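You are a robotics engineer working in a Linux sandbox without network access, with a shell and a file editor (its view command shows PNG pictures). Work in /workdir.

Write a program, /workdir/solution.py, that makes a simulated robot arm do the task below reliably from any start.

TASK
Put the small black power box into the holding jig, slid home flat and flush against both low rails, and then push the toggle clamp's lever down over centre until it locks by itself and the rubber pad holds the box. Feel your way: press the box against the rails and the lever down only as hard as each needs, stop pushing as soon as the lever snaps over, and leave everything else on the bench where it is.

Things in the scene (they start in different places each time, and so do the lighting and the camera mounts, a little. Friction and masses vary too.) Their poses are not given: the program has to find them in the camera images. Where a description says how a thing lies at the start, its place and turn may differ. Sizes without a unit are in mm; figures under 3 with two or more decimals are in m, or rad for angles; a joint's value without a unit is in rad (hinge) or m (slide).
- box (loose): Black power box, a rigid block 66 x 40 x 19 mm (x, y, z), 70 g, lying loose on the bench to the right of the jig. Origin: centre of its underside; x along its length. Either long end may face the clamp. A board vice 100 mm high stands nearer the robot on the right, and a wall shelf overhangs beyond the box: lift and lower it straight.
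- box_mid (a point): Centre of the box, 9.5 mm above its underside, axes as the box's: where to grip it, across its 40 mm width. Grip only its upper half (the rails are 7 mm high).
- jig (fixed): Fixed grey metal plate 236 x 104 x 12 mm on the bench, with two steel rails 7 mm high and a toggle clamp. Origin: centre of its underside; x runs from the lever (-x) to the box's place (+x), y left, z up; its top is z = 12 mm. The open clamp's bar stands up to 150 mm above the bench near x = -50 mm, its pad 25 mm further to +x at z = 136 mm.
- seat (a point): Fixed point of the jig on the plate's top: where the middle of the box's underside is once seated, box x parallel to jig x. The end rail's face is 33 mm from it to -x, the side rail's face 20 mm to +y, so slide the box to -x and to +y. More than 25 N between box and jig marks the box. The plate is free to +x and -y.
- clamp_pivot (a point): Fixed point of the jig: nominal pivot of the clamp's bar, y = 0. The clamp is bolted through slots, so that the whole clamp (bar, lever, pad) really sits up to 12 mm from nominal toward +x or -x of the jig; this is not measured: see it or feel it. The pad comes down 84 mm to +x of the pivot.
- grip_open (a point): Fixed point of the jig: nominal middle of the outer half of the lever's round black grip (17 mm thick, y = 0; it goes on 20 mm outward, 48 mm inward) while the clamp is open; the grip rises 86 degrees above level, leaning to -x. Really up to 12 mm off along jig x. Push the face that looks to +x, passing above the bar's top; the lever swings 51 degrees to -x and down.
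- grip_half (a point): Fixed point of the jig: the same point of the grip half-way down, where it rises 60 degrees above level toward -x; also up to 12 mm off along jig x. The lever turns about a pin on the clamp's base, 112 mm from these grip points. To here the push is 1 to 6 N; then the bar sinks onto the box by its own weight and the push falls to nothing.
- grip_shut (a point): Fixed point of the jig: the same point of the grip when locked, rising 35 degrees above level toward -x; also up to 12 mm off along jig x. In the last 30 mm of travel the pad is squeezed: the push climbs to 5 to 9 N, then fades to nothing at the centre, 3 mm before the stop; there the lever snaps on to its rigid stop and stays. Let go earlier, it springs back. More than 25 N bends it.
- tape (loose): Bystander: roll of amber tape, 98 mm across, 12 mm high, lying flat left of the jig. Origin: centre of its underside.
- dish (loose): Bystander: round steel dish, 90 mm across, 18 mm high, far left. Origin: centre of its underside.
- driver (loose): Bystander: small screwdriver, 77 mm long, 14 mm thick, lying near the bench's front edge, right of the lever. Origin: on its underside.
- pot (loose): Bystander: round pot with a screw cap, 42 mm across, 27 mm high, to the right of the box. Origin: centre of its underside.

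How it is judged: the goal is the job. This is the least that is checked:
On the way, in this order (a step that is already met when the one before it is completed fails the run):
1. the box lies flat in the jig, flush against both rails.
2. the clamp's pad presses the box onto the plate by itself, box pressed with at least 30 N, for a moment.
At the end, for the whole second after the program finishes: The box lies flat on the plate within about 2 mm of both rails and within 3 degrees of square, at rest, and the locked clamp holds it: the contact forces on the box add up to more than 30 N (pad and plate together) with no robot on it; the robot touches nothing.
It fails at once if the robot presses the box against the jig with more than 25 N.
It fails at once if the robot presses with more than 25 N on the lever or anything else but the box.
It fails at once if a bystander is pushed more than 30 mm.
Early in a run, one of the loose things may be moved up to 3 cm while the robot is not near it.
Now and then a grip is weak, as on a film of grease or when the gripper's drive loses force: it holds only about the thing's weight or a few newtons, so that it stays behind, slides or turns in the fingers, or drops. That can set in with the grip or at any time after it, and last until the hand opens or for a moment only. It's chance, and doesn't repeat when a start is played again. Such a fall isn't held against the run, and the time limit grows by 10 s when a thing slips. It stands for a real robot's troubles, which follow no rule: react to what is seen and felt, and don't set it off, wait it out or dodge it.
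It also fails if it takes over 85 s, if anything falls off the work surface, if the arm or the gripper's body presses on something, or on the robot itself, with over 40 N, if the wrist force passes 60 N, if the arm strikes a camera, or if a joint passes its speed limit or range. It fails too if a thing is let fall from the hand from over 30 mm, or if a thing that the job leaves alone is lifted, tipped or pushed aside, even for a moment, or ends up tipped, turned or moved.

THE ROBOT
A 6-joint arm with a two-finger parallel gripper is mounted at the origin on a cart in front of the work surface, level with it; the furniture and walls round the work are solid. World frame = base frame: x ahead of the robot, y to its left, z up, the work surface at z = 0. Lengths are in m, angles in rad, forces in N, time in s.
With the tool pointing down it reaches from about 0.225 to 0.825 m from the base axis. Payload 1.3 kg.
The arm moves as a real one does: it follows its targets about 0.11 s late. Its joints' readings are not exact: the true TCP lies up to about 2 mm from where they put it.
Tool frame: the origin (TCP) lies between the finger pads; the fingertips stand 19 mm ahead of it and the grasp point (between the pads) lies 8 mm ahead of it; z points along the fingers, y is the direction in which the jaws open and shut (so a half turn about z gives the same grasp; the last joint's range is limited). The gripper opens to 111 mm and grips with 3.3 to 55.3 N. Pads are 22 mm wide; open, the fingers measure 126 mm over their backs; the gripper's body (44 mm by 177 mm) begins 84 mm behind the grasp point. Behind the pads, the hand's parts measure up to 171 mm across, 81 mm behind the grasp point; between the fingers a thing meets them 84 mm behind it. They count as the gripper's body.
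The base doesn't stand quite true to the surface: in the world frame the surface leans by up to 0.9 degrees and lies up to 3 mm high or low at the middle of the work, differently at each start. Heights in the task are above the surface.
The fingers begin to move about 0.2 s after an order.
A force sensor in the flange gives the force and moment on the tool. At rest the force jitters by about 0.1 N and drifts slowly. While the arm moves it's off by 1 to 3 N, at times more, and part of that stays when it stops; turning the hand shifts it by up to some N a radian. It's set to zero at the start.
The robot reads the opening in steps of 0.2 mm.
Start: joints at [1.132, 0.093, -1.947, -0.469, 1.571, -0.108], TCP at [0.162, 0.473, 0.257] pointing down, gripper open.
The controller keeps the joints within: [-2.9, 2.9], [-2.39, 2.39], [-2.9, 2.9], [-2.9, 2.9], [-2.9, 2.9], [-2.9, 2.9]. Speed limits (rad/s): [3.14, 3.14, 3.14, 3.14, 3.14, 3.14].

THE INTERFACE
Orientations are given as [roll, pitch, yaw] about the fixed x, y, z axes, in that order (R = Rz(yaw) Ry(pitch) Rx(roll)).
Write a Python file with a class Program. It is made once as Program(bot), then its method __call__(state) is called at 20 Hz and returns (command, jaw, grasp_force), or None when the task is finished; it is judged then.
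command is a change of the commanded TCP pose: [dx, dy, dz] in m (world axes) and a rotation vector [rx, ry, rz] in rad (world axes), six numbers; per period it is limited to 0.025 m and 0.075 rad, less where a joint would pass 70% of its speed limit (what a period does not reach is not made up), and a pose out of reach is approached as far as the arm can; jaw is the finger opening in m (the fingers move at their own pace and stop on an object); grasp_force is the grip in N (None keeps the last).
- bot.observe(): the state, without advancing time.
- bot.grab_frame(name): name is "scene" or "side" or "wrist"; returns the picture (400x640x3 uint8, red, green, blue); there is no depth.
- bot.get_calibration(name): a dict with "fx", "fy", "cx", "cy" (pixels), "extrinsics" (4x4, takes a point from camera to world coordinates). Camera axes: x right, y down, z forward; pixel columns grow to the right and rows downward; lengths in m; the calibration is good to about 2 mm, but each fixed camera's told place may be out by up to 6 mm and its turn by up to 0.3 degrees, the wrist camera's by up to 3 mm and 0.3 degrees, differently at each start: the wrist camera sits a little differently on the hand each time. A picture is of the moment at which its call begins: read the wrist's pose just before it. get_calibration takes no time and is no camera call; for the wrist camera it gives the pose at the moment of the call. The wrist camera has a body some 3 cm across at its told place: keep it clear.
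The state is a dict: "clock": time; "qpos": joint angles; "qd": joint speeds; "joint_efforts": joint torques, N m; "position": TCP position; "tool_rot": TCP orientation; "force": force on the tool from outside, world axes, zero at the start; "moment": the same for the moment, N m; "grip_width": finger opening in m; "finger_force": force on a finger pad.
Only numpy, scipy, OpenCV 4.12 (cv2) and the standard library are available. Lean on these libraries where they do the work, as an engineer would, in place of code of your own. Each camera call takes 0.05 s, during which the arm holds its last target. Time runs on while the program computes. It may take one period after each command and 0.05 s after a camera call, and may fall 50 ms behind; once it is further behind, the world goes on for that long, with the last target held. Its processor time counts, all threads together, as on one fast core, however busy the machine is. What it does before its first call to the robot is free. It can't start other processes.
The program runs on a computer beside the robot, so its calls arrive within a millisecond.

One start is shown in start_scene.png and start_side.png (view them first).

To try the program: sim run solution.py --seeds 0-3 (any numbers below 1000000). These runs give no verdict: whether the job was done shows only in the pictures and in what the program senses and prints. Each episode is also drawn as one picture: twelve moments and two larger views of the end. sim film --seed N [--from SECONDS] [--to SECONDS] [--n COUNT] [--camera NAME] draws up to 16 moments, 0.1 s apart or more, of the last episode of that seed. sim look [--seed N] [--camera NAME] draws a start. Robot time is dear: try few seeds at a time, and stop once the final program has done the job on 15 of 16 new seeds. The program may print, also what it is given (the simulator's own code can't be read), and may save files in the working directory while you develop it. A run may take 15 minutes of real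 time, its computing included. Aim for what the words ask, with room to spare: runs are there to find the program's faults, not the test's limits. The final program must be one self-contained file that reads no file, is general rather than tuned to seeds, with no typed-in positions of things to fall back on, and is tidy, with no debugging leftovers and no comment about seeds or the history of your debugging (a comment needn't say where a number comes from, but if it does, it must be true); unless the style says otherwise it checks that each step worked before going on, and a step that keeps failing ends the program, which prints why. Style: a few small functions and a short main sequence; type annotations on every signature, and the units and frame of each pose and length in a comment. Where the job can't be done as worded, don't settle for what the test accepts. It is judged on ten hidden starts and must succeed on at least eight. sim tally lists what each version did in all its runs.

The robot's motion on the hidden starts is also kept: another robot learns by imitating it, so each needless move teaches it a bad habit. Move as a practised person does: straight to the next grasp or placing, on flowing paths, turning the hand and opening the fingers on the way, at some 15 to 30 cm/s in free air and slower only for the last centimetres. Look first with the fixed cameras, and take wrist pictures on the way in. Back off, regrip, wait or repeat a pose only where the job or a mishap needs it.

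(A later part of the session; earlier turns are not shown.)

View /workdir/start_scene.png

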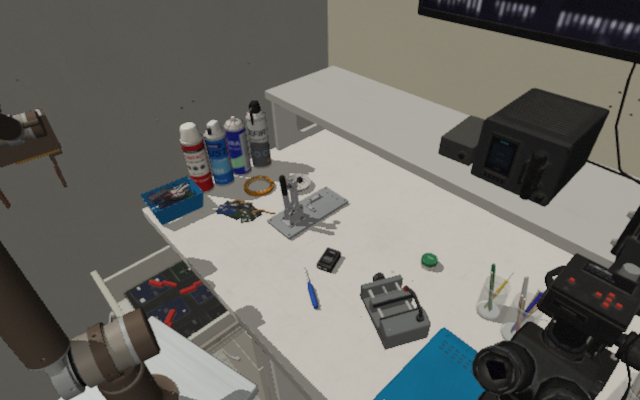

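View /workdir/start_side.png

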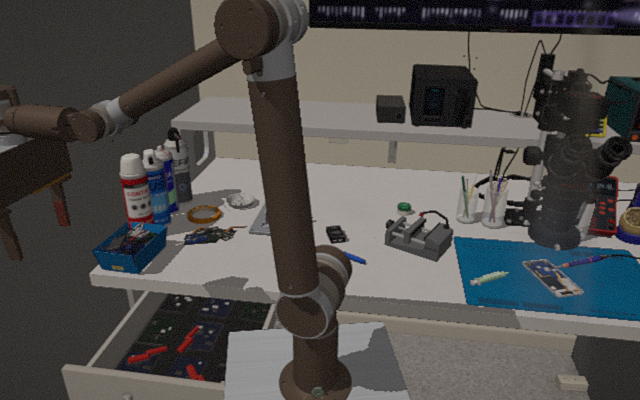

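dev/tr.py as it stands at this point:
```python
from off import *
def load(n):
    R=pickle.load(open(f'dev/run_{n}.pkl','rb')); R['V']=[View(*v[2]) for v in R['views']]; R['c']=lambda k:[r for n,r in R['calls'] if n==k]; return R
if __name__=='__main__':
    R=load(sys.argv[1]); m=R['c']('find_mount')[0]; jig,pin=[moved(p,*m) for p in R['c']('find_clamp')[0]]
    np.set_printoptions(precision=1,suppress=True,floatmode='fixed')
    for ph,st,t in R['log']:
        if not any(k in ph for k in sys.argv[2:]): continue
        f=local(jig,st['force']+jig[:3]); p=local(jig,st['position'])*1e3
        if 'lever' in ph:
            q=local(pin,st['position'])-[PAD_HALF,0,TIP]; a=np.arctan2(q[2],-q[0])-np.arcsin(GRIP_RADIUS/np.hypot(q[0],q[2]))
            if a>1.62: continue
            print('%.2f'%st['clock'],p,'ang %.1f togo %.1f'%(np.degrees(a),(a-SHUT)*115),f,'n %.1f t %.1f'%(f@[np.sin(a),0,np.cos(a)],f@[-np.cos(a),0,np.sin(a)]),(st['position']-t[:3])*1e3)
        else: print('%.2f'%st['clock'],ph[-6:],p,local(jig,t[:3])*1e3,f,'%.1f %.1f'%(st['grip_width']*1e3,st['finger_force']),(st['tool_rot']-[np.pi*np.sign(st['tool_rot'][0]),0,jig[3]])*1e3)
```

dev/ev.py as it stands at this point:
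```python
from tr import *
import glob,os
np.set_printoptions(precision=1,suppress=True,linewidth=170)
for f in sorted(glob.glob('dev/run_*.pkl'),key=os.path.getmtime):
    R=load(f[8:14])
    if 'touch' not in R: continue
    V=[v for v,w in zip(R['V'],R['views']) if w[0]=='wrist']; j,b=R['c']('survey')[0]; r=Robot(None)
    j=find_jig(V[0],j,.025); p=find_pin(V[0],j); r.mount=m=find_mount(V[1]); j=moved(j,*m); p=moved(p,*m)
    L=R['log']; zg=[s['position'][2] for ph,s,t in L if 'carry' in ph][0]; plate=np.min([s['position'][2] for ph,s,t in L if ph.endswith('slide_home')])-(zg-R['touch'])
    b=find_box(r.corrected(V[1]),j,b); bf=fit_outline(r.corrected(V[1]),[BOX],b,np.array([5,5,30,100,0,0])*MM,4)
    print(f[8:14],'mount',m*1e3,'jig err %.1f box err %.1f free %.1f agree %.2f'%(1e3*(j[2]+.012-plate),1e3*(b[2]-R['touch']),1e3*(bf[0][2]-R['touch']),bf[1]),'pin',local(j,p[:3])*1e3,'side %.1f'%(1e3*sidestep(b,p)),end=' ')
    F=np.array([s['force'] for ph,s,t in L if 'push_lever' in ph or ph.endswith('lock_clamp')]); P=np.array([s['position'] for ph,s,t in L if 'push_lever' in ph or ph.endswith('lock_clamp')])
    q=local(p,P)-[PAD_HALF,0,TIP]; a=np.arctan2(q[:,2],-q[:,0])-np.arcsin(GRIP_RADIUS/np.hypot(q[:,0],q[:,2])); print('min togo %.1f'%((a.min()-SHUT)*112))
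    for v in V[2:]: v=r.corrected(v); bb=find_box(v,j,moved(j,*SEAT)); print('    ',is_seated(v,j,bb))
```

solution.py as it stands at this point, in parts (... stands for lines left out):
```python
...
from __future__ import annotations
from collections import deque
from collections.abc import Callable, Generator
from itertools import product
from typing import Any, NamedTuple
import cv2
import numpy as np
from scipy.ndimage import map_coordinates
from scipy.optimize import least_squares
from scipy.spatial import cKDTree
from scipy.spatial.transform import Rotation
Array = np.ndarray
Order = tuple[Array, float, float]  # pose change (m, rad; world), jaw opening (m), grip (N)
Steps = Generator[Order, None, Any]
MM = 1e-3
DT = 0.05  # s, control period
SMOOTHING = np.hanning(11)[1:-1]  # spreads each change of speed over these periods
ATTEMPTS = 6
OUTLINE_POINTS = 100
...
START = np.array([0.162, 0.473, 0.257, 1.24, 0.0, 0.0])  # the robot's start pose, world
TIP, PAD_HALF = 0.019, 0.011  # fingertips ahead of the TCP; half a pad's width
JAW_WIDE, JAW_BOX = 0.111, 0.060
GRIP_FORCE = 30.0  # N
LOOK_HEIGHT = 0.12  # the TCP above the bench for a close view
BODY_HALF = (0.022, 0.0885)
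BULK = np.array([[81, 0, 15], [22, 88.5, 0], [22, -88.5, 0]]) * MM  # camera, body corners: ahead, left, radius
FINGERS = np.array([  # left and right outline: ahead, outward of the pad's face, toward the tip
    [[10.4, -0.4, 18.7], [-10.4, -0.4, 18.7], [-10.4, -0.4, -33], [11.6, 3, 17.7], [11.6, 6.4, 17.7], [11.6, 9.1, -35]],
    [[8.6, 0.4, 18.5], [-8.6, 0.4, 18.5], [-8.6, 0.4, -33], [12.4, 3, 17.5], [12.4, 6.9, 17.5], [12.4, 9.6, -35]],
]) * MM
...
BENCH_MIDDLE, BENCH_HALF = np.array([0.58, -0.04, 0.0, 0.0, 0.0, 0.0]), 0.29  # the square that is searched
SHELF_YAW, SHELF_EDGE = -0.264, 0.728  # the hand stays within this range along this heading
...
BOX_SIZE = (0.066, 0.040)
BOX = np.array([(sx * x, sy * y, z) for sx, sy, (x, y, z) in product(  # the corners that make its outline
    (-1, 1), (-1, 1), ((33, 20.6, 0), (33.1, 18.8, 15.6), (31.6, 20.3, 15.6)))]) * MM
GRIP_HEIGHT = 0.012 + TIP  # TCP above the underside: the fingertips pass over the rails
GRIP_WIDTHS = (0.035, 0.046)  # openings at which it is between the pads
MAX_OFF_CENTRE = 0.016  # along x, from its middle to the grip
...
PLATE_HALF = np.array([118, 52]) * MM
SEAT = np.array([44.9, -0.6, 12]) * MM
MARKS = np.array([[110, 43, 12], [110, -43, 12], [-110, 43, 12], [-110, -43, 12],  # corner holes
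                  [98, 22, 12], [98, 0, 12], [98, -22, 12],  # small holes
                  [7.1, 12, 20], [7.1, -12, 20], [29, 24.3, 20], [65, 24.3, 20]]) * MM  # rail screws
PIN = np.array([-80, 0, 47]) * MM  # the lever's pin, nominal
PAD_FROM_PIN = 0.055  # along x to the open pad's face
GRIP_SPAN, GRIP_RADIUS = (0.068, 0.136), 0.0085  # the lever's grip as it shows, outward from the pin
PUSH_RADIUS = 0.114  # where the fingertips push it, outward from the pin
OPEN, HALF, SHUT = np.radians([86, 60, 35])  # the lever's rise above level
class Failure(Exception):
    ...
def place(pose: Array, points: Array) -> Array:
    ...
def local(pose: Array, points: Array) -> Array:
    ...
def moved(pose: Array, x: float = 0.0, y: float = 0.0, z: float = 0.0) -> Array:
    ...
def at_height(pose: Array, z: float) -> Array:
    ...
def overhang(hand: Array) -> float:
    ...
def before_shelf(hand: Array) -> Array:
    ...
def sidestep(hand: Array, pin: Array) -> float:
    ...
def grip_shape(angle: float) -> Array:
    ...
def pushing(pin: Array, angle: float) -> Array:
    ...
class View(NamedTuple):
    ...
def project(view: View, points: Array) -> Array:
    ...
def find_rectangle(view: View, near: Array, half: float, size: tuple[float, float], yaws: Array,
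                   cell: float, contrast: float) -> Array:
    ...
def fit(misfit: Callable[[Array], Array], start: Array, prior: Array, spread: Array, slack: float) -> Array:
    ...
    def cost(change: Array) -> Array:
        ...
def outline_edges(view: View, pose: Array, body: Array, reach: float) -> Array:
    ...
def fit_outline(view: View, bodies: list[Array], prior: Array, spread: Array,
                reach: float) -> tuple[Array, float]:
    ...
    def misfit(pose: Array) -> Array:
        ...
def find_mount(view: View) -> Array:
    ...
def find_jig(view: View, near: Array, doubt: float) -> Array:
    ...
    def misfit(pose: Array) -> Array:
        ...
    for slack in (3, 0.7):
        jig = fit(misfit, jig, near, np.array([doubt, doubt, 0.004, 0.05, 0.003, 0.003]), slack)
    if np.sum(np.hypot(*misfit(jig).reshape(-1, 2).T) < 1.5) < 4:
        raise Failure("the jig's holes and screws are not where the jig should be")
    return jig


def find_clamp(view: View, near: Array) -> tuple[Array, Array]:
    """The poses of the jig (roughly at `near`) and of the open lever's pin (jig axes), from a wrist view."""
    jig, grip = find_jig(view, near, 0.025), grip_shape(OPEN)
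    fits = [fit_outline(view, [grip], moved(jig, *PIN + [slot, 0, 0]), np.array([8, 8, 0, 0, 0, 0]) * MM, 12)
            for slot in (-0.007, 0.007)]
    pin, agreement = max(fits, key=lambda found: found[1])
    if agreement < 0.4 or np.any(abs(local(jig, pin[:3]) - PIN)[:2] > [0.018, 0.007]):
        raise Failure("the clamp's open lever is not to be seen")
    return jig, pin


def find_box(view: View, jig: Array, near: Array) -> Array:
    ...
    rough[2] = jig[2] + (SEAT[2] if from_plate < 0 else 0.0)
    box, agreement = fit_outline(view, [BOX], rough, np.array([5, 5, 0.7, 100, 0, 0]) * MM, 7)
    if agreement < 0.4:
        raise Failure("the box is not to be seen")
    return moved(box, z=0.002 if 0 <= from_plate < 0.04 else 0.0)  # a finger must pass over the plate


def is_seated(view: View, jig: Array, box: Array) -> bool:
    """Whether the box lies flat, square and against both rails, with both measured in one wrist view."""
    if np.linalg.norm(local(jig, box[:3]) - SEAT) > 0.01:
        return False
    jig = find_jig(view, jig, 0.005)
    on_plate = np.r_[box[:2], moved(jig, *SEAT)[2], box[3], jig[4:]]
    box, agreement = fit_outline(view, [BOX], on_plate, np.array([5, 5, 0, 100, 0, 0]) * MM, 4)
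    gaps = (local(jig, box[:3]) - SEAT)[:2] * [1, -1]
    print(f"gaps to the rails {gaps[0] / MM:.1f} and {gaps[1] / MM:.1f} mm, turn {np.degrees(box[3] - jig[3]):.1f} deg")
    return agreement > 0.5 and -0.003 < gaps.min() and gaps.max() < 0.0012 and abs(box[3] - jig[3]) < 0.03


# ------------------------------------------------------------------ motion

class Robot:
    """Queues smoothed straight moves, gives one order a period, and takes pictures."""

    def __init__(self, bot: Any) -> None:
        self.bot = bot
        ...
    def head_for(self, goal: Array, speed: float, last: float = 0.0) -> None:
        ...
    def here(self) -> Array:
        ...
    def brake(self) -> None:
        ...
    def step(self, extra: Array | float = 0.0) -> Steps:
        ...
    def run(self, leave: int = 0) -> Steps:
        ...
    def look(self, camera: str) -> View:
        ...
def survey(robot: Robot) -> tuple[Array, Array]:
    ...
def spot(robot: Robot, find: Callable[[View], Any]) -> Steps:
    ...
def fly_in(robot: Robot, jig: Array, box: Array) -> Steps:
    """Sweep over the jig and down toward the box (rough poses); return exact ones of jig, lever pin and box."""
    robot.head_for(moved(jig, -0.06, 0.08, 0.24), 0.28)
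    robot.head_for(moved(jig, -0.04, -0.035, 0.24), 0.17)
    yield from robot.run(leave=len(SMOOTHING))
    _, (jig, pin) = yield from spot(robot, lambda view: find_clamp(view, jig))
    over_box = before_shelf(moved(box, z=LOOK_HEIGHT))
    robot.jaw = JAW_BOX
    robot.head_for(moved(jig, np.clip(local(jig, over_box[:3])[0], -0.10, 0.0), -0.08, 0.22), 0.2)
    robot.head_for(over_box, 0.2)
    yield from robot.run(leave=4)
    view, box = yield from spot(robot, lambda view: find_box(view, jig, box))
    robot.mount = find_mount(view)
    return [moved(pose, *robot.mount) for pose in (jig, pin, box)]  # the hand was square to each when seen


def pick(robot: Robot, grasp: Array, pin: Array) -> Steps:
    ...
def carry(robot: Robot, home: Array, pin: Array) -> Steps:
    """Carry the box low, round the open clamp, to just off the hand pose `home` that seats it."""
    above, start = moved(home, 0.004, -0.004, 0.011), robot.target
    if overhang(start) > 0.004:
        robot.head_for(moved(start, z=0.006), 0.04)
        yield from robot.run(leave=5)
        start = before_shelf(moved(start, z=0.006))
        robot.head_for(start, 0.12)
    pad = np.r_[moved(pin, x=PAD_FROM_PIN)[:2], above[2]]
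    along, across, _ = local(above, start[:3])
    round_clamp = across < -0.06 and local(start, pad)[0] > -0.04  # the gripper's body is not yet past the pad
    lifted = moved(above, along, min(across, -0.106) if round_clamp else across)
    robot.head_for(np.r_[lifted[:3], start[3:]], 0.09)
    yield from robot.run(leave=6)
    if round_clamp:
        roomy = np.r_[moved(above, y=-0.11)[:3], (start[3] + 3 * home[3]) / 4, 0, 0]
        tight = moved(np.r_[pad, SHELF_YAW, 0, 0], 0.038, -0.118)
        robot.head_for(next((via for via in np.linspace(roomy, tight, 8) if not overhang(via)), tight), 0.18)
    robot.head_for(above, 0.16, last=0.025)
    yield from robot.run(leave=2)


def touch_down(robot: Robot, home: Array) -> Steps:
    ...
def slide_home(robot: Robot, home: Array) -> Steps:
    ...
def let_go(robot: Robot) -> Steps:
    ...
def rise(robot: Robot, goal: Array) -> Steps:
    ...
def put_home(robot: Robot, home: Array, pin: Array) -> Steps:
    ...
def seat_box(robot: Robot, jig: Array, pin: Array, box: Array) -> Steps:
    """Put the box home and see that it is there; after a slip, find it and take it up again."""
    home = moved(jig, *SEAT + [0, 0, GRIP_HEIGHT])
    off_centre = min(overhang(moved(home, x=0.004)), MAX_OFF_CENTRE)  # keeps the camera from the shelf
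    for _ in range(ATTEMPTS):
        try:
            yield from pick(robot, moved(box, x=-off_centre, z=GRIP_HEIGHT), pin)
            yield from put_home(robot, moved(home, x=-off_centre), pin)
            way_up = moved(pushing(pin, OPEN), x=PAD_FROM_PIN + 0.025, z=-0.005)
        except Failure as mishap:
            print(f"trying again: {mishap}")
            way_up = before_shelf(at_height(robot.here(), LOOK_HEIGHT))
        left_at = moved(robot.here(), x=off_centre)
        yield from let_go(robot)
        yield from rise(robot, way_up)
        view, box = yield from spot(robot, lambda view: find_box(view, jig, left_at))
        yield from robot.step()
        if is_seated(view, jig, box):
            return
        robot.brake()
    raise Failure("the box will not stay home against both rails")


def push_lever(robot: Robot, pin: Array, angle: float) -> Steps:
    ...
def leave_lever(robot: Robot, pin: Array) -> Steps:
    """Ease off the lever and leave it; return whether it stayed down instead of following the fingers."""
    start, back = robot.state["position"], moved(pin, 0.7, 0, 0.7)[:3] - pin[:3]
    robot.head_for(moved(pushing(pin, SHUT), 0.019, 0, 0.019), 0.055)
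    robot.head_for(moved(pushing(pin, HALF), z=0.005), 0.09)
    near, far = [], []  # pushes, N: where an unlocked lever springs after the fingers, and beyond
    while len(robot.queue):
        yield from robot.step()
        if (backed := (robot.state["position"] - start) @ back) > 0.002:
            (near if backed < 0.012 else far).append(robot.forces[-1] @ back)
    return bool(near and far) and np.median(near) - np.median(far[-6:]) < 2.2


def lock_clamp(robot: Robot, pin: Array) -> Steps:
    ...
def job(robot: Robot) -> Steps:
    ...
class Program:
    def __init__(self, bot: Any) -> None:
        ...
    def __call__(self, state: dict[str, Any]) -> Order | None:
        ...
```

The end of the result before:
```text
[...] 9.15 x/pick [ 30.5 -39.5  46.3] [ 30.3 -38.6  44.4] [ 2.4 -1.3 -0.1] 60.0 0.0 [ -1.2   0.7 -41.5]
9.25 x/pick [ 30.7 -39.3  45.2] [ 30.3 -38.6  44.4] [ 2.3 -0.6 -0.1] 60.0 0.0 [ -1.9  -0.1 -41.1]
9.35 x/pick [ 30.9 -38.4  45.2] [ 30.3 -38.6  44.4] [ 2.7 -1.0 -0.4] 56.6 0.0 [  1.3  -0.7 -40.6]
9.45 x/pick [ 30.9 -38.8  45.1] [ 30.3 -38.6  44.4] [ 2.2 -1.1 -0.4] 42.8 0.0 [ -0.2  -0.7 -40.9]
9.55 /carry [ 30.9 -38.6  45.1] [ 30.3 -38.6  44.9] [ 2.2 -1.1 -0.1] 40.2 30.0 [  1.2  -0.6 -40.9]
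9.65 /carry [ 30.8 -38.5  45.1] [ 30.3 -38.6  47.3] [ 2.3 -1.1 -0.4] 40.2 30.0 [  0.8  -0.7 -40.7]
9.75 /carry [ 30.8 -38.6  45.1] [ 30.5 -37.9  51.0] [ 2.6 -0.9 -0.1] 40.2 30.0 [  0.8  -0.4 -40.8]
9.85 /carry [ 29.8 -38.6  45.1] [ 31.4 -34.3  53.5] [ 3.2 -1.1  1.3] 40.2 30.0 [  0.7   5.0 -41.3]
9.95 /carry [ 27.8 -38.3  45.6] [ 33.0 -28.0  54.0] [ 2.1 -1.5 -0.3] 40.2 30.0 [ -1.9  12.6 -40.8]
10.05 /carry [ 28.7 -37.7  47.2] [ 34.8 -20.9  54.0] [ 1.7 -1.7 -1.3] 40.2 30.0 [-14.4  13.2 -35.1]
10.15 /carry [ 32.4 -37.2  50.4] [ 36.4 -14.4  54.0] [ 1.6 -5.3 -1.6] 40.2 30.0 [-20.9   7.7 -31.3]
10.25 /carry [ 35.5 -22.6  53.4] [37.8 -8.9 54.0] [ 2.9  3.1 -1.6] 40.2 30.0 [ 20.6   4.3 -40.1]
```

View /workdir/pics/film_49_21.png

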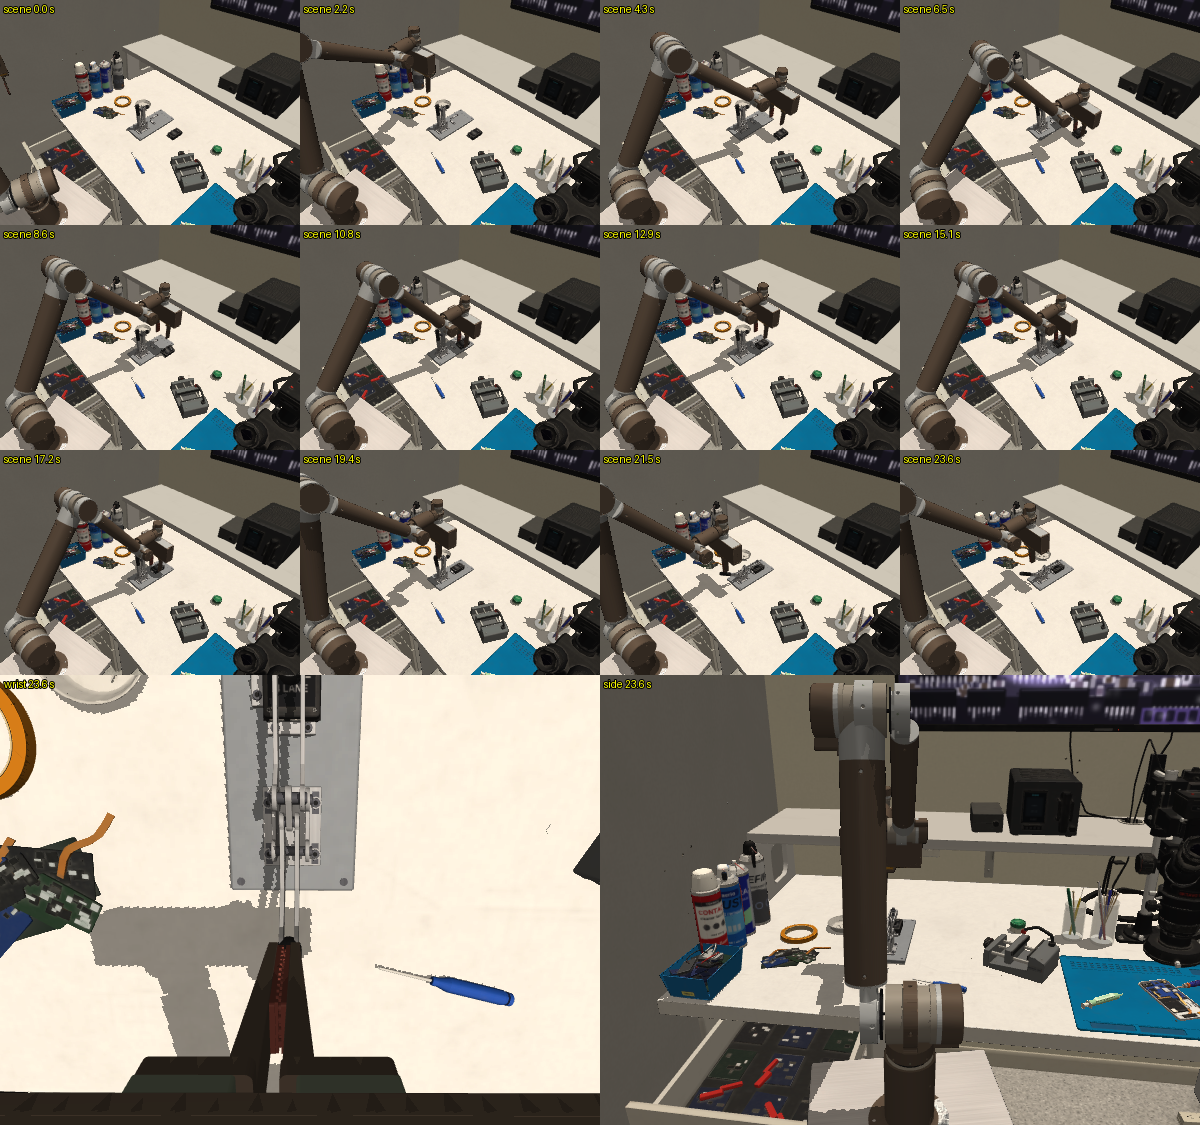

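```bash
cd /workdir; cat > dev/p4.py <<'E'
exec(open('dev/ed.py').read())
rep('''    robot.head_for(over_box, 0.2)
    yield from robot.run(leave=4)''','''    robot.head_for(over_box, 0.2, last=0.025)
    yield from robot.run(leave=7)''')
rep('''    yield from robot.run(leave=6)
    if round_clamp:''','''    while len(robot.queue) > 6 or (len(robot.queue) and robot.here()[2] < start[2] + 0.003):
        yield from robot.step()  # until the box is really in the air
    if round_clamp:''')
rep('''    robot.head_for(moved(pushing(pin, SHUT), 0.019''','''    yield from robot.step(0.004 * back)  # unwinds the arm, which has lagged behind its target
    robot.head_for(moved(pushing(pin, SHUT), 0.019''')
between("def is_seated(","# ------------------------------------------------------------------ motion",'''def is_seated(view: View, jig: Array) -> bool:
    """Whether the box lies square and against both rails, with box and jig measured in one wrist view."""
    seat = moved(find_jig(view, jig, 0.005), *SEAT)
    box, agreement = fit_outline(view, [BOX], seat, np.array([5, 5, 0, 100, 0, 0]) * MM, 5)
    gaps, turn = local(seat, box[:3])[:2] * [1, -1], box[3] - seat[3]
    return agreement > 0.75 and -0.003 < gaps.min() and gaps.max() < 0.0012 and abs(turn) < 0.03


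''')
between("    for _ in range(ATTEMPTS):","    raise Failure(\"the box will not",'''    for _ in range(ATTEMPTS):
        try:
            yield from pick(robot, moved(box, x=-off_centre, z=GRIP_HEIGHT), pin)
            yield from put_home(robot, moved(home, x=-off_centre), pin)
            yield from let_go(robot)
            yield from rise(robot, moved(pushing(pin, OPEN), x=PAD_FROM_PIN + 0.025, z=-0.005))
            _, seated = yield from spot(robot, lambda view: is_seated(view, jig))
            if seated:
                return
            print("trying again: the box is not flush against both rails")
        except Failure as mishap:
            print(f"trying again: {mishap}")
        left_at = robot.here()
        yield from let_go(robot)
        yield from rise(robot, before_shelf(at_height(left_at, LOOK_HEIGHT)))
        _, box = yield from spot(robot, lambda view: find_box(view, jig, left_at))
        robot.brake()
''')
open('solution.py','w').write(s)
E
python3 dev/p4.py; cat > dev/ev2.py <<'E'
from tr import *
import glob,os,solution as S
np.set_printoptions(precision=1,suppress=True,linewidth=170)
fo=S.fit_outline; A=[]
def spy(*a): r=fo(*a); A.append(round(float(r[1]),2)); return r
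S.fit_outline=spy
for f in sorted(glob.glob('dev/run_*.pkl'),key=os.path.getmtime):
    R=load(f[8:14]); V=[v for v,w in zip(R['V'],R['views']) if w[0]=='wrist']; j,b=R['c']('survey')[0]; A.clear()
    j,p=find_clamp(V[0],j); find_box(V[1],j,b); m=find_mount(V[1]); j=moved(j,*m); print(f[8:14],'pin,pin,box,mount',A,end=' '); A.clear()
    for v in V[2:]:
        if not R['c']('find_clamp'): v=v._replace(eye=v.eye+place(v.hand,m)-v.hand[:3])
        try: print(is_seated(v,j),A[-1],end='; ')
        except Failure: print('nojig',end='; ')
    # false-positive test: pretend that the seat is elsewhere
    s0=S.SEAT.copy(); fp=[]
    for d in ([2,0],[5,0],[9,0],[15,0],[0,-2],[0,-6],[0,-12]):
        S.SEAT=s0-np.r_[d,0]*MM; fp.append(int(is_seated(v,j)))
    S.SEAT=s0; print(fp)
E
python3 dev/ev2.py; cat solution.py
```

```text
1a69d9 pin,pin,box,mount [0.38, 0.61, 1.0, 0.74] True 0.91; [0, 0, 0, 0, 0, 0, 0]
a6d2a2 pin,pin,box,mount [0.53, 0.31, 1.0, 0.77] True 0.89; [0, 0, 0, 0, 0, 0, 0]
850e5b pin,pin,box,mount [0.97, 0.98, 1.0, 0.77] True 0.95; True 0.92; [0, 0, 0, 0, 0, 0, 0]
756e94 pin,pin,box,mount [0.68, 0.94, 1.0, 0.72] True 0.91; True 0.93; [0, 0, 0, 0, 0, 0, 0]
8cfce7 pin,pin,box,mount [0.92, 0.92, 1.0, 0.78] True 0.94; True 0.91; [0, 0, 0, 0, 0, 0, 0]
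1486a9 pin,pin,box,mount [1.0, 0.54, 1.0, 0.76] True 0.93; [0, 0, 0, 0, 0, 0, 0]
906780 pin,pin,box,mount [0.91, 0.91, 0.99, 0.76] True 0.86; [0, 0, 0, 0, 0, 0, 0]
f1ccc8 pin,pin,box,mount [0.61, 0.38, 0.99, 0.72] True 0.92; [0, 0, 0, 0, 0, 0, 0]
6a65d1 pin,pin,box,mount [0.96, 0.35, 0.95, 0.74] False 0.11; True 0.9; [0, 0, 0, 0, 0, 0, 0]
cef63d pin,pin,box,mount [0.9, 0.9, 0.98, 0.73] True 0.89; [0, 0, 0, 0, 0, 0, 0]
833ba7 pin,pin,box,mount [0.45, 0.51, 0.95, 0.6] True 0.89; [0, 0, 0, 0, 0, 0, 0]
141f84 pin,pin,box,mount [0.97, 0.39, 0.98, 0.74] False 0.4; True 0.94; [0, 0, 0, 0, 0, 0, 0]
7e23ab pin,pin,box,mount [0.53, 0.39, 0.99, 0.76] False 0.15; True 0.91; [0, 0, 0, 0, 0, 0, 0]
cfe1b2 pin,pin,box,mount [0.95, 0.73, 0.94, 0.74] False 0.36; False 0.07; True 0.91; [0, 0, 0, 0, 0, 0, 0]
1ef519 pin,pin,box,mount [0.93, 0.93, 1.0, 0.73] False 0.23; False 0.25; True 0.86; [0, 0, 0, 0, 0, 0, 0]
99f0cf pin,pin,box,mount [0.65, 0.93, 1.0, 0.77] False 0.16; False 0.27; True 0.93; [0, 0, 0, 0, 0, 0, 0]
"""Seat the power box in the holding jig and lock the toggle clamp on it.

Lengths are in m, angles in rad, forces in N, times in s. A pose is
[x, y, z, yaw, pitch, roll], in the world frame unless said otherwise. The hand
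always points down, so only the position and yaw of its pose are commanded.
"""
from __future__ import annotations

from collections import deque
from collections.abc import Callable, Generator
from itertools import product
from typing import Any, NamedTuple

import cv2
import numpy as np
from scipy.ndimage import map_coordinates
from scipy.optimize import least_squares
from scipy.spatial import cKDTree
from scipy.spatial.transform import Rotation

Array = np.ndarray
Order = tuple[Array, float, float]  # pose change (m, rad; world), jaw opening (m), grip (N)
Steps = Generator[Order, None, Any]
MM = 1e-3
DT = 0.05  # s, control period
SMOOTHING = np.hanning(11)[1:-1]  # spreads each change of speed over these periods
ATTEMPTS = 6
OUTLINE_POINTS = 100

# The hand, m, tool frame
START = np.array([0.162, 0.473, 0.257, 1.24, 0.0, 0.0])  # the robot's start pose, world
TIP, PAD_HALF = 0.019, 0.011  # fingertips ahead of the TCP; half a pad's width
JAW_WIDE, JAW_BOX = 0.111, 0.060
GRIP_FORCE = 30.0  # N
LOOK_HEIGHT = 0.12  # the TCP above the bench for a close view
BODY_HALF = (0.022, 0.0885)
BULK = np.array([[81, 0, 15], [22, 88.5, 0], [22, -88.5, 0]]) * MM  # camera, body corners: ahead, left, radius
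FINGERS = np.array([  # left and right outline: ahead, outward of the pad's face, toward the tip
    [[10.4, -0.4, 18.7], [-10.4, -0.4, 18.7], [-10.4, -0.4, -33], [11.6, 3, 17.7], [11.6, 6.4, 17.7], [11.6, 9.1, -35]],
    [[8.6, 0.4, 18.5], [-8.6, 0.4, 18.5], [-8.6, 0.4, -33], [12.4, 3, 17.5], [12.4, 6.9, 17.5], [12.4, 9.6, -35]],
]) * MM

# The furniture, m, world frame
BENCH_MIDDLE, BENCH_HALF = np.array([0.58, -0.04, 0.0, 0.0, 0.0, 0.0]), 0.29  # the square that is searched
SHELF_YAW, SHELF_EDGE = -0.264, 0.728  # the hand stays within this range along this heading

# The box, m, box frame
BOX_SIZE = (0.066, 0.040)
BOX = np.array([(sx * x, sy * y, z) for sx, sy, (x, y, z) in product(  # the corners that make its outline
    (-1, 1), (-1, 1), ((33, 20.6, 0), (33.1, 18.8, 15.6), (31.6, 20.3, 15.6)))]) * MM
GRIP_HEIGHT = 0.012 + TIP  # TCP above the underside: the fingertips pass over the rails
GRIP_WIDTHS = (0.035, 0.046)  # openings at which it is between the pads
MAX_OFF_CENTRE = 0.016  # along x, from its middle to the grip

# The jig, m, jig frame
PLATE_HALF = np.array([118, 52]) * MM
SEAT = np.array([44.9, -0.6, 12]) * MM
MARKS = np.array([[110, 43, 12], [110, -43, 12], [-110, 43, 12], [-110, -43, 12],  # corner holes
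                  [98, 22, 12], [98, 0, 12], [98, -22, 12],  # small holes
                  [7.1, 12, 20], [7.1, -12, 20], [29, 24.3, 20], [65, 24.3, 20]]) * MM  # rail screws
PIN = np.array([-80, 0, 47]) * MM  # the lever's pin, nominal
PAD_FROM_PIN = 0.055  # along x to the open pad's face
GRIP_SPAN, GRIP_RADIUS = (0.068, 0.136), 0.0085  # the lever's grip as it shows, outward from the pin
PUSH_RADIUS = 0.114  # where the fingertips push it, outward from the pin
OPEN, HALF, SHUT = np.radians([86, 60, 35])  # the lever's rise above level


class Failure(Exception):
    """A step did not work."""


# ---------------------------------------------------------------- geometry

def place(pose: Array, points: Array) -> Array:
    """Points (m) from the pose's frame to the world frame."""
    return points @ Rotation.from_euler("ZYX", pose[3:]).as_matrix().T + pose[:3]


def local(pose: Array, points: Array) -> Array:
    """Points (m) from the world frame to the pose's frame."""
    return (points - pose[:3]) @ Rotation.from_euler("ZYX", pose[3:]).as_matrix()


def moved(pose: Array, x: float = 0.0, y: float = 0.0, z: float = 0.0) -> Array:
    """The pose shifted along its own axes (m)."""
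    return np.r_[place(pose, np.array([x, y, z])), pose[3:]]


def at_height(pose: Array, z: float) -> Array:
    """The pose raised or lowered to a height (m, world)."""
    return np.r_[pose[:2], z, pose[3:]]


def overhang(hand: Array) -> float:
    """How far (m) a hand pose must back off along its x for body and camera to pass the shelf."""
    heading = np.array([np.cos(SHELF_YAW), np.sin(SHELF_YAW), 0.0])
    reach = (place(hand, BULK * [1, 1, 0]) @ heading + BULK[:, 2]).max()
    return max(reach - SHELF_EDGE, 0.0) / max(np.cos(hand[3] - SHELF_YAW), 0.5)


def before_shelf(hand: Array) -> Array:
    """The hand pose, backed off until it can rise and sink in front of the shelf."""
    return moved(hand, x=-overhang(hand))


def sidestep(hand: Array, pin: Array) -> float:
    """How far (m) a low hand pose must shift to its right for the gripper's body to miss the open clamp."""
    flank = place(pin, np.linspace([-0.018, -0.010, 0], [PAD_FROM_PIN, -0.014, 0], 20))
    ahead, left, _ = local(hand, flank).T
    return np.max(BODY_HALF[1] + 0.007 - left[abs(ahead) < BODY_HALF[0] + 0.007], initial=0.0)


def grip_shape(angle: float) -> Array:
    """Points on the lever's grip (m, from the pin, jig axes) when it rises by this angle."""
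    turns = np.radians(list(product(range(0, 360, 24), range(-80, 81, 20))))
    ball = Rotation.from_euler("ZY", turns).apply([GRIP_RADIUS, 0, 0])
    axis = np.array([-np.cos(angle), 0.0, np.sin(angle)])
    return np.r_[ball + axis * (GRIP_SPAN[0] + GRIP_RADIUS), ball + axis * (GRIP_SPAN[1] - GRIP_RADIUS)]


def pushing(pin: Array, angle: float) -> Array:
    """The hand pose at which the shut fingertips' rear edge touches the lever at this angle."""
    cos, sin = np.cos(angle), np.sin(angle)
    return moved(pin, x=GRIP_RADIUS * sin - PUSH_RADIUS * cos + PAD_HALF,
                 z=GRIP_RADIUS * cos + PUSH_RADIUS * sin + TIP)


# ------------------------------------------------------------------ vision

class View(NamedTuple):
    grey: Array  # brightness, above zero
    lens: Array  # 3x3, world directions to homogeneous pixels
    eye: Array  # the camera's place, m, world
    hand: Array  # the hand's measured pose, with z up
    jaw: float  # finger opening, m


def project(view: View, points: Array) -> Array:
    """World points (m) to pixels."""
    rays = (points - view.eye) @ view.lens.T
    return rays[..., :2] / rays[..., 2:]


def find_rectangle(view: View, near: Array, half: float, size: tuple[float, float], yaws: Array,
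                   cell: float, contrast: float) -> Array:
    """Rough pose of a dark, level rectangle (size in m) within a square round and level with `near`."""
    steps = np.arange(-half, half, cell)
    x, y = np.meshgrid(near[0] + steps, near[1] + steps)
    pixels = project(view, np.dstack([x, y, np.full_like(x, near[2])])).astype(np.float32)
    plan = np.log(cv2.remap(view.grey, pixels, None, cv2.INTER_LINEAR, borderMode=cv2.BORDER_REPLICATE))
    slope = np.dstack([cv2.Sobel(plan, -1, 1, 0), cv2.Sobel(plan, -1, 0, 1)])
    slope /= np.linalg.norm(slope, axis=2, keepdims=True) + contrast
    mid, matches = int(np.hypot(*size) / cell / 2) + 3, []
    for yaw in yaws:
        shape = np.full((2 * mid + 1, 2 * mid + 1), 255, np.uint8)
        corners = cv2.boxPoints(((mid, mid), (size[0] / cell, size[1] / cell), np.degrees(yaw)))
        cv2.fillConvexPoly(shape, np.int32(corners * 16), 0, cv2.LINE_AA, 4)
        rim = np.dstack([cv2.Sobel(shape, cv2.CV_32F, 1, 0), cv2.Sobel(shape, cv2.CV_32F, 0, 1)])
        rim /= np.linalg.norm(rim, axis=2).sum()
        _, score, _, (col, row) = cv2.minMaxLoc(cv2.matchTemplate(slope, rim, cv2.TM_CCORR))
        matches.append((score, x[0, col + mid], y[row + mid, 0], yaw))
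    _, best_x, best_y, best_yaw = max(matches)
    return np.array([best_x, best_y, near[2], best_yaw, 0.0, 0.0])


def fit(misfit: Callable[[Array], Array], start: Array, prior: Array, spread: Array, slack: float) -> Array:
    """The pose that minimises a misfit (pixels, outliers beyond `slack`), held to prior +- spread."""
    free = np.diag(spread)[:, spread > 0]

    def cost(change: Array) -> Array:
        errors = misfit(start + free @ change)
        return np.r_[errors / np.sqrt(1 + (errors / slack) ** 2), 0.5 * (so_far + change)]

    so_far = (start - prior)[spread > 0] / spread[spread > 0]
    return start + free @ least_squares(cost, np.zeros_like(so_far), xtol=1e-2, max_nfev=6).x


def outline_edges(view: View, pose: Array, body: Array, reach: float) -> Array:
    """Dark-to-light edges within `reach` pixels of the outline of a convex body (m, in the pose's frame).

    One row each: the body's point (3), the edge's pixel (2) and its outward normal (2).
    """
    pixels = project(view, place(pose, body))
    hull = cv2.convexHull(pixels.astype(np.float32), returnPoints=False)[:, 0]
    hull = np.r_[hull, hull[0]]
    sides = np.diff(pixels[hull], axis=0)
    ends = np.r_[0, np.cumsum(np.linalg.norm(sides, axis=1))]
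    along = np.linspace(0, ends[-1], OUTLINE_POINTS, endpoint=False)
    points = np.column_stack([np.interp(along, ends, axis) for axis in body[hull].T])
    normals = (sides[:, ::-1] * [1, -1] / np.diff(ends)[:, None])[np.searchsorted(ends, along, "right") - 1]
    spots = project(view, place(pose, points))
    steps = np.arange(-reach - 2, reach + 2.1, 0.5)
    lines = spots[:, None] + normals[:, None] * steps[:, None]
    no_glints = cv2.morphologyEx(view.grey, cv2.MORPH_OPEN, np.ones((3, 3)))
    grey = map_coordinates(no_glints, [lines[..., 1], lines[..., 0]], order=1, mode="nearest")
    ratio = grey[:, 6:-2] / grey[:, 2:-6]
    at_edge = abs(steps - steps[ratio.argmax(1) + 4, None]) <= 2
    rise = np.maximum(np.gradient(grey ** 2.2, axis=1), 1e-6) * at_edge
    edges = spots + normals * (rise @ steps / rise.sum(1))[:, None]
    return np.c_[points, edges, normals][ratio.max(1) > 1.3]


def fit_outline(view: View, bodies: list[Array], prior: Array, spread: Array,
                reach: float) -> tuple[Array, float]:
    """Pose of dark convex bodies (m, their frame), and the share of their outline that agrees with it."""
    def misfit(pose: Array) -> Array:
        return np.sum((project(view, place(pose, edges[:, :3])) - edges[:, 3:5]) * edges[:, 5:], axis=1)

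    best = prior
    for span in (reach, 4, 2):
        edges = np.concatenate([outline_edges(view, best, body, span) for body in bodies])
        best = fit(misfit, best, prior, spread, span / 3)
    return best, np.sum(abs(misfit(best)) < 1.5) / (OUTLINE_POINTS * len(bodies))


def find_mount(view: View) -> Array:
    """Where the wrist camera really sits, from how it sees the fingers: m from its told place, hand axes."""
    fingers = [(finger + [0, view.jaw / 2, 0]) * [1, side, -1] for finger, side in zip(FINGERS, (1, -1))]
    seen, agreement = fit_outline(view, fingers, view.hand, np.array([2, 2, 2, 0, 0, 0]) * MM, 8)
    return -local(view.hand, seen[:3]) if agreement > 0.4 else np.zeros(3)


def find_jig(view: View, near: Array, doubt: float) -> Array:
    """The jig's pose from its holes and screws in a wrist view, within `doubt` (m) of `near`."""
    width = int(4.2 / (view.eye[2] - near[2])) | 1  # pixels across 12 mm
    pits = cv2.morphologyEx(np.log(view.grey), cv2.MORPH_BLACKHAT, np.ones((width, width)))
    pits = cv2.morphologyEx(np.uint8(pits > 0.2), cv2.MORPH_OPEN, np.ones((3, 3)))
    _, _, stats, centres = cv2.connectedComponentsWithStats(pits)
    spots = cKDTree(np.r_[centres[stats[:, 2:4].max(1) <= width], [[-1e3, -1e3]]])

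    def misfit(pose: Array) -> Array:
        pixels = project(view, place(pose, MARKS))
        return (pixels - spots.data[spots.query(pixels)[1]]).ravel()

    steps = np.linspace(-doubt, doubt, 21)
    shifts = np.array([(x, y, 0, yaw, 0, 0) for yaw, x, y in product(steps[::5] * 2.5, steps, steps)])
    marks = np.concatenate([place(near + turn * [0, 0, 0, 1, 0, 0], MARKS) + shifts[:441, None, :3]
                            for turn in shifts[::441]])
    gaps = spots.query(project(view, marks), distance_upper_bound=5)[0]
    jig = near + shifts[np.minimum(gaps, 5).sum(1).argmin()]
    for slack in (3, 0.7):
        jig = fit(misfit, jig, near, np.array([doubt, doubt, 0.004, 0.05, 0.003, 0.003]), slack)
    if np.sum(np.hypot(*misfit(jig).reshape(-1, 2).T) < 1.5) < 4:
        raise Failure("the jig's holes and screws are not where the jig should be")
    return jig


def find_clamp(view: View, near: Array) -> tuple[Array, Array]:
    """The poses of the jig (roughly at `near`) and of the open lever's pin (jig axes), from a wrist view."""
    jig, grip = find_jig(view, near, 0.025), grip_shape(OPEN)
    fits = [fit_outline(view, [grip], moved(jig, *PIN + [slot, 0, 0]), np.array([8, 8, 0, 0, 0, 0]) * MM, 12)
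            for slot in (-0.007, 0.007)]
    pin, agreement = max(fits, key=lambda found: found[1])
    if agreement < 0.4 or np.any(abs(local(jig, pin[:3]) - PIN)[:2] > [0.018, 0.007]):
        raise Failure("the clamp's open lever is not to be seen")
    return jig, pin


def find_box(view: View, jig: Array, near: Array) -> Array:
    """The box's pose on the bench or the plate, from a wrist view, within some 7 cm of `near`."""
    yaws = near[3] + np.radians(np.arange(-48, 49, 8))
    rough = find_rectangle(view, np.r_[near[:2], jig[2] + 0.02], 0.12, BOX_SIZE, yaws, 0.0025, 2.0)
    from_plate = max(abs(local(jig, rough[:3])[:2]) - PLATE_HALF)
    rough[2] = jig[2] + (SEAT[2] if from_plate < 0 else 0.0)
    box, agreement = fit_outline(view, [BOX], rough, np.array([5, 5, 0.7, 100, 0, 0]) * MM, 7)
    if agreement < 0.4:
        raise Failure("the box is not to be seen")
< truncated lines 284-307 >
... the wrist camera's error, m, hand axes
        self.forces: deque[Array] = deque([np.zeros(3)], maxlen=10)  # latest readings, N, world

    def head_for(self, goal: Array, speed: float, last: float = 0.0) -> None:
        """Queue a move to a hand pose that flows out of the one before; its `last` stretch (m) is slow."""
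        change = (goal - self.target - self.queue.sum(0)) * [1, 1, 1, 1, 0, 0]
        length = np.linalg.norm(change[:3])
        fast = np.ones(max(round(max((length - last) / speed, abs(change[3]) / 0.9) / DT), 1))
        slow = np.full(round(min(last, length) / (0.4 * speed) / DT), 0.4)
        shares = np.convolve(np.r_[fast, slow], SMOOTHING)
        start = max(len(self.queue) - len(SMOOTHING) + 1, 0)
        self.queue = np.pad(self.queue, ((0, start + len(shares) - len(self.queue)), (0, 0)))
        self.queue[start:] += np.outer(shares / shares.sum(), change)

    def here(self) -> Array:
        """The hand's measured position with its commanded yaw."""
        return np.r_[self.state["position"], self.target[3:]]

    def brake(self) -> None:
        """Drop the queued moves and come to a quick, smooth stop."""
        self.queue = np.outer([0.8, 0.5, 0.2], self.queue[:1].sum(0))

    def step(self, extra: Array | float = 0.0) -> Steps:
        """One period: the queued change of pose plus an extra shift (m, world)."""
        change, self.queue = self.queue[:1].sum(0), self.queue[1:]
        change[:3] += extra
        self.target = self.target + change
        yield np.r_[change[:3], 0, 0, change[3]], self.jaw, GRIP_FORCE
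        self.forces.append(self.state["force"])
        if self.holding and self.state["grip_width"] < GRIP_WIDTHS[0]:
            raise Failure("the box slipped out of the fingers")
        if np.linalg.norm(self.forces[-1] - np.median(self.forces, axis=0)) > 12:
            raise Failure("the hand ran into something")

    def run(self, leave: int = 0) -> Steps:
        """Follow the queue until only `leave` periods of it are left."""
        while len(self.queue) > leave:
            yield from self.step()

    def look(self, camera: str) -> View:
        """Take a picture; the wrist camera is put where it really sits, as far as that is known."""
        state, calibration = self.bot.observe(), self.bot.get_calibration(camera)
        grey = cv2.cvtColor(self.bot.grab_frame(camera), cv2.COLOR_RGB2GRAY) + np.float32(8)
        told = np.asarray(calibration["extrinsics"])
        optics = np.array([[calibration["fx"], 0, calibration["cx"]],
                           [0, calibration["fy"], calibration["cy"]], [0, 0, 1]])
        hand = np.r_[state["position"], state["tool_rot"][::-1] - [0, 0, np.pi]]
        error = place(hand, self.mount) - hand[:3] if camera == "wrist" else 0.0
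        return View(grey, optics @ told[:3, :3].T, told[:3, 3] + error, hand, state["grip_width"])


# ----------------------------------------------------------------- the job

def survey(robot: Robot) -> tuple[Array, Array]:
    """Rough poses of the jig and of the box to its right, from the scene camera."""
    view = robot.look("scene")
    jig = find_rectangle(view, moved(BENCH_MIDDLE, z=0.010), BENCH_HALF, (0.238, 0.106),
                         np.radians(np.arange(-36, 37, 3)), 0.004, 0.5)
    box = find_rectangle(view, moved(jig, x=-0.03, y=-0.2), 0.22, (0.074, 0.046),
                         np.radians(np.arange(-60, 61, 7.5)), 0.003, 1.5)
    return moved(jig, z=-0.010), moved(box, z=-0.010)


def spot(robot: Robot, find: Callable[[View], Any]) -> Steps:
    """Take a wrist view and find something in it, if need be again from higher up; return both."""
    for _ in range(2):
        view = robot.look("wrist")
        try:
            return view, find(view)
        except Failure as miss:
            print(f"looking again: {miss}")
        robot.brake()
        robot.head_for(moved(robot.target, z=0.05), 0.15)
        yield from robot.run()
    view = robot.look("wrist")
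    return view, find(view)


def fly_in(robot: Robot, jig: Array, box: Array) -> Steps:
    """Sweep over the jig and down toward the box (rough poses); return exact ones of jig, lever pin and box."""
    robot.head_for(moved(jig, -0.06, 0.08, 0.24), 0.28)
    robot.head_for(moved(jig, -0.04, -0.035, 0.24), 0.17)
    yield from robot.run(leave=len(SMOOTHING))
    _, (jig, pin) = yield from spot(robot, lambda view: find_clamp(view, jig))
    over_box = before_shelf(moved(box, z=LOOK_HEIGHT))
    robot.jaw = JAW_BOX
    robot.head_for(moved(jig, np.clip(local(jig, over_box[:3])[0], -0.10, 0.0), -0.08, 0.22), 0.2)
    robot.head_for(over_box, 0.2, last=0.025)
    yield from robot.run(leave=7)
    view, box = yield from spot(robot, lambda view: find_box(view, jig, box))
    robot.mount = find_mount(view)
    return [moved(pose, *robot.mount) for pose in (jig, pin, box)]  # the hand was square to each when seen


def pick(robot: Robot, grasp: Array, pin: Array) -> Steps:
    """Go down to a hand pose and grip the box.

    Under the shelf the hand comes in low along the box. Close to the clamp it comes down
    to one side, opened wider, and the closing left finger draws the box over.
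    """
    aside = min(sidestep(grasp, pin), (JAW_WIDE - JAW_BOX) / 2 + 0.004)
    robot.jaw = min(JAW_BOX + 2 * aside, JAW_WIDE)
    grasp = moved(grasp, y=-aside)
    low = before_shelf(grasp)
    if max(aside, sidestep(robot.target, pin)) > 0.004:
        robot.head_for(at_height(low, LOOK_HEIGHT), 0.12)
    robot.head_for(moved(low, z=0.04), 0.16)
    if overhang(grasp) > 0.004:
        robot.head_for(moved(low, z=0.007), 0.09)
    robot.head_for(grasp, 0.08)
    yield from robot.run(leave=2)
    robot.jaw = 0.0
    for _ in range(30):
        width = robot.state["grip_width"]
        yield from robot.step()
        if width < GRIP_WIDTHS[1] and width - robot.state["grip_width"] < 0.003:
            break
    if not GRIP_WIDTHS[0] < robot.state["grip_width"] < GRIP_WIDTHS[1]:
        raise Failure("the fingers did not close across the box")
    robot.holding = True


def carry(robot: Robot, home: Array, pin: Array) -> Steps:
    """Carry the box low, round the open clamp, to just off the hand pose `home` that seats it."""
    above, start = moved(home, 0.004, -0.004, 0.011), robot.target
    if overhang(start) > 0.004:
        robot.head_for(moved(start, z=0.006), 0.04)
        yield from robot.run(leave=5)
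        start = before_shelf(moved(start, z=0.006))
        robot.head_for(start, 0.12)
    pad = np.r_[moved(pin, x=PAD_FROM_PIN)[:2], above[2]]
    along, across, _ = local(above, start[:3])
    round_clamp = across < -0.06 and local(start, pad)[0] > -0.04  # the gripper's body is not yet past the pad
    lifted = moved(above, along, min(across, -0.106) if round_clamp else across)
    robot.head_for(np.r_[lifted[:3], start[3:]], 0.09)
    while len(robot.queue) > 6 or (len(robot.queue) and robot.here()[2] < start[2] + 0.003):
        yield from robot.step()  # until the box is really in the air
    if round_clamp:
        roomy = np.r_[moved(above, y=-0.11)[:3], (start[3] + 3 * home[3]) / 4, 0, 0]
        tight = moved(np.r_[pad, SHELF_YAW, 0, 0], 0.038, -0.118)
        robot.head_for(next((via for via in np.linspace(roomy, tight, 8) if not overhang(via)), tight), 0.18)
    robot.head_for(above, 0.16, last=0.025)
    yield from robot.run(leave=2)


def touch_down(robot: Robot, home: Array) -> Steps:
    """Lower the box until the plate is felt; return the force reading (N, world) just before."""
    while (height := local(home, robot.target[:3])[2]) > -0.009:
        zero = np.median(list(robot.forces)[-7:], axis=0)
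        if robot.forces[-1][2] - zero[2] > (1.2 if height < 0.002 else 4.0):  # higher up the arm still sways
            return zero
        yield from robot.step(np.array([0, 0, -np.clip(0.01 + 3 * height, 0.01, 0.025) * DT]))
    raise Failure("the box did not meet the plate")


def slide_home(robot: Robot, home: Array) -> Steps:
    """Slide the box on the plate until both rails push back lightly."""
    inward = place(home, np.diag([-1.0, 1.0, -1.0])) - home[:3]  # rows: to the end rail, side rail, plate
    wanted = np.array([4.5, 4.0, 1.5])  # N
    gains = np.array([1.6, 4.5, 1.6]) * MM  # m/s per N; the arm is softest sideways
    zero = yield from touch_down(robot, home)
    robot.head_for(moved(robot.target, z=0.003), 0.015)  # takes up the joints' friction as they reverse
    held = 0
    for _ in range(120):
        felt = inward @ (zero - robot.forces[-1])
        passed = inward @ (robot.state["position"] - home[:3]) > 0.008  # as when the box slides in the fingers
        held = held + 1 if np.all(((felt > 0.7 * wanted) | passed)[:2]) else 0
        if held == 3:
            return
        yield from robot.step(np.clip(gains * (wanted - felt), -0.01, 0.02 * ~passed) @ inward * DT)
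    raise Failure("the box did not come up against both rails")


def let_go(robot: Robot) -> Steps:
    """Stop and open the fingers; unless they are empty, ease off and wait until they have parted."""
    robot.holding, robot.jaw = False, JAW_BOX
    robot.brake()
    if robot.state["grip_width"] < GRIP_WIDTHS[0]:
        return
    robot.head_for(robot.here(), 0.1)
    for _ in range(30):
        yield from robot.step()
        if robot.state["grip_width"] > GRIP_WIDTHS[1]:
            return
    raise Failure("the fingers do not open")


def rise(robot: Robot, goal: Array) -> Steps:
    """Lift the open hand toward a pose, passing before the shelf, until the box is in view."""
    if overhang(robot.target) > 0.004:
        robot.head_for(moved(before_shelf(robot.target), z=0.004), 0.1)
    robot.head_for(goal, 0.17)
    while len(robot.queue) and robot.state["position"][2] < LOOK_HEIGHT - 0.025:
        yield from robot.step()


def put_home(robot: Robot, home: Array, pin: Array) -> Steps:
    """Take the held box to the hand pose that seats it; a box held askew is only laid on the free plate."""
    if robot.state["grip_width"] > BOX_SIZE[1] + 0.0015:
        beside = moved(home, 0.004, -0.012)
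        yield from carry(robot, beside, pin)
        yield from touch_down(robot, beside)
        raise Failure("the box was askew in the fingers")
    yield from carry(robot, home, pin)
    yield from slide_home(robot, home)


def seat_box(robot: Robot, jig: Array, pin: Array, box: Array) -> Steps:
    """Put the box home and see that it is there; after a slip, find it and take it up again."""
    home = moved(jig, *SEAT + [0, 0, GRIP_HEIGHT])
    off_centre = min(overhang(moved(home, x=0.004)), MAX_OFF_CENTRE)  # keeps the camera from the shelf
    for _ in range(ATTEMPTS):
        try:
            yield from pick(robot, moved(box, x=-off_centre, z=GRIP_HEIGHT), pin)
            yield from put_home(robot, moved(home, x=-off_centre), pin)
            yield from let_go(robot)
            yield from rise(robot, moved(pushing(pin, OPEN), x=PAD_FROM_PIN + 0.025, z=-0.005))
            _, seated = yield from spot(robot, lambda view: is_seated(view, jig))
            if seated:
                return
            print("trying again: the box is not flush against both rails")
        except Failure as mishap:
            print(f"trying again: {mishap}")
        left_at = robot.here()
        yield from let_go(robot)
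        yield from rise(robot, before_shelf(at_height(left_at, LOOK_HEIGHT)))
        _, box = yield from spot(robot, lambda view: find_box(view, jig, left_at))
        robot.brake()
    raise Failure("the box will not stay home against both rails")


def push_lever(robot: Robot, pin: Array, angle: float) -> Steps:
    """Push the lever along its arc from this angle; return whether it was felt to snap over."""
    zero = np.median(list(robot.forces)[-3:], axis=0)
    peak = low = 0.0  # N: the most push while the pad is squeezed, and the least since
    while angle > SHUT - 0.02 / PUSH_RADIUS:
        normal = moved(pin, np.sin(angle), 0, np.cos(angle))[:3] - pin[:3]
        push = (robot.forces[-1] - zero) @ normal
        to_go = (angle - SHUT) * PUSH_RADIUS + (robot.state["position"] - robot.target[:3]) @ normal
        if push > 14 or (to_go < 0.008 and peak < 3):
            break  # jammed, or no squeeze where there should be one
        if peak > 3 and to_go < 0.02 and (push < 0.3 * peak or low < min(0.5 * peak, push - 1.5)):
            return True  # the push has faded, or has faded and met the stop
        if to_go < 0.028:
            peak, low = (push, push) if push > peak else (peak, min(low, push))
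        speed = np.interp(to_go, [0.012, 0.045, 0.09, 0.105], [0.014, 0.065, 0.065, 0.035])
        before, angle = pushing(pin, angle), angle - speed * DT / PUSH_RADIUS
        yield from robot.step((pushing(pin, angle) - before)[:3])
    return False


def leave_lever(robot: Robot, pin: Array) -> Steps:
    """Ease off the lever and leave it; return whether it stayed down instead of following the fingers."""
    start, back = robot.state["position"], moved(pin, 0.7, 0, 0.7)[:3] - pin[:3]
    yield from robot.step(0.004 * back)  # unwinds the arm, which has lagged behind its target
    robot.head_for(moved(pushing(pin, SHUT), 0.019, 0, 0.019), 0.055)
    robot.head_for(moved(pushing(pin, HALF), z=0.005), 0.09)
    near, far = [], []  # pushes, N: where an unlocked lever springs after the fingers, and beyond
    while len(robot.queue):
        yield from robot.step()
        if (backed := (robot.state["position"] - start) @ back) > 0.002:
            (near if backed < 0.012 else far).append(robot.forces[-1] @ back)
    return bool(near and far) and np.median(near) - np.median(far[-6:]) < 2.2


def lock_clamp(robot: Robot, pin: Array) -> Steps:
    """Pass over the open bar with shut fingers and push the lever over centre."""
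    robot.jaw, snapped = 0.0, False
    robot.head_for(moved(pushing(pin, OPEN), x=PAD_FROM_PIN + 0.015), 0.17)
    for angle in (OPEN + 0.05, HALF, HALF):
        robot.head_for(pushing(pin, angle), 0.17, last=0.015)
        yield from robot.run(leave=2)
        snapped |= yield from push_lever(robot, pin, angle)
        if (yield from leave_lever(robot, pin)) and snapped:
            return
        print("trying again: the lever did not snap over and stay")
    raise Failure("the clamp does not lock")


def job(robot: Robot) -> Steps:
    jig, box = survey(robot)
    jig, pin, box = yield from fly_in(robot, jig, box)
    yield from seat_box(robot, jig, pin, box)
    yield from lock_clamp(robot, pin)
    print("done: the box is home and the clamp is locked")


class Program:
    def __init__(self, bot: Any) -> None:
        cv2.setNumThreads(1)
        self.robot = Robot(bot)
        self.steps = job(self.robot)

    def __call__(self, state: dict[str, Any]) -> Order | None:
        self.robot.state = state
        try:
            return next(self.steps, None)
        except Failure as failure:
            print(f"stopped: {failure}")
            return None
```

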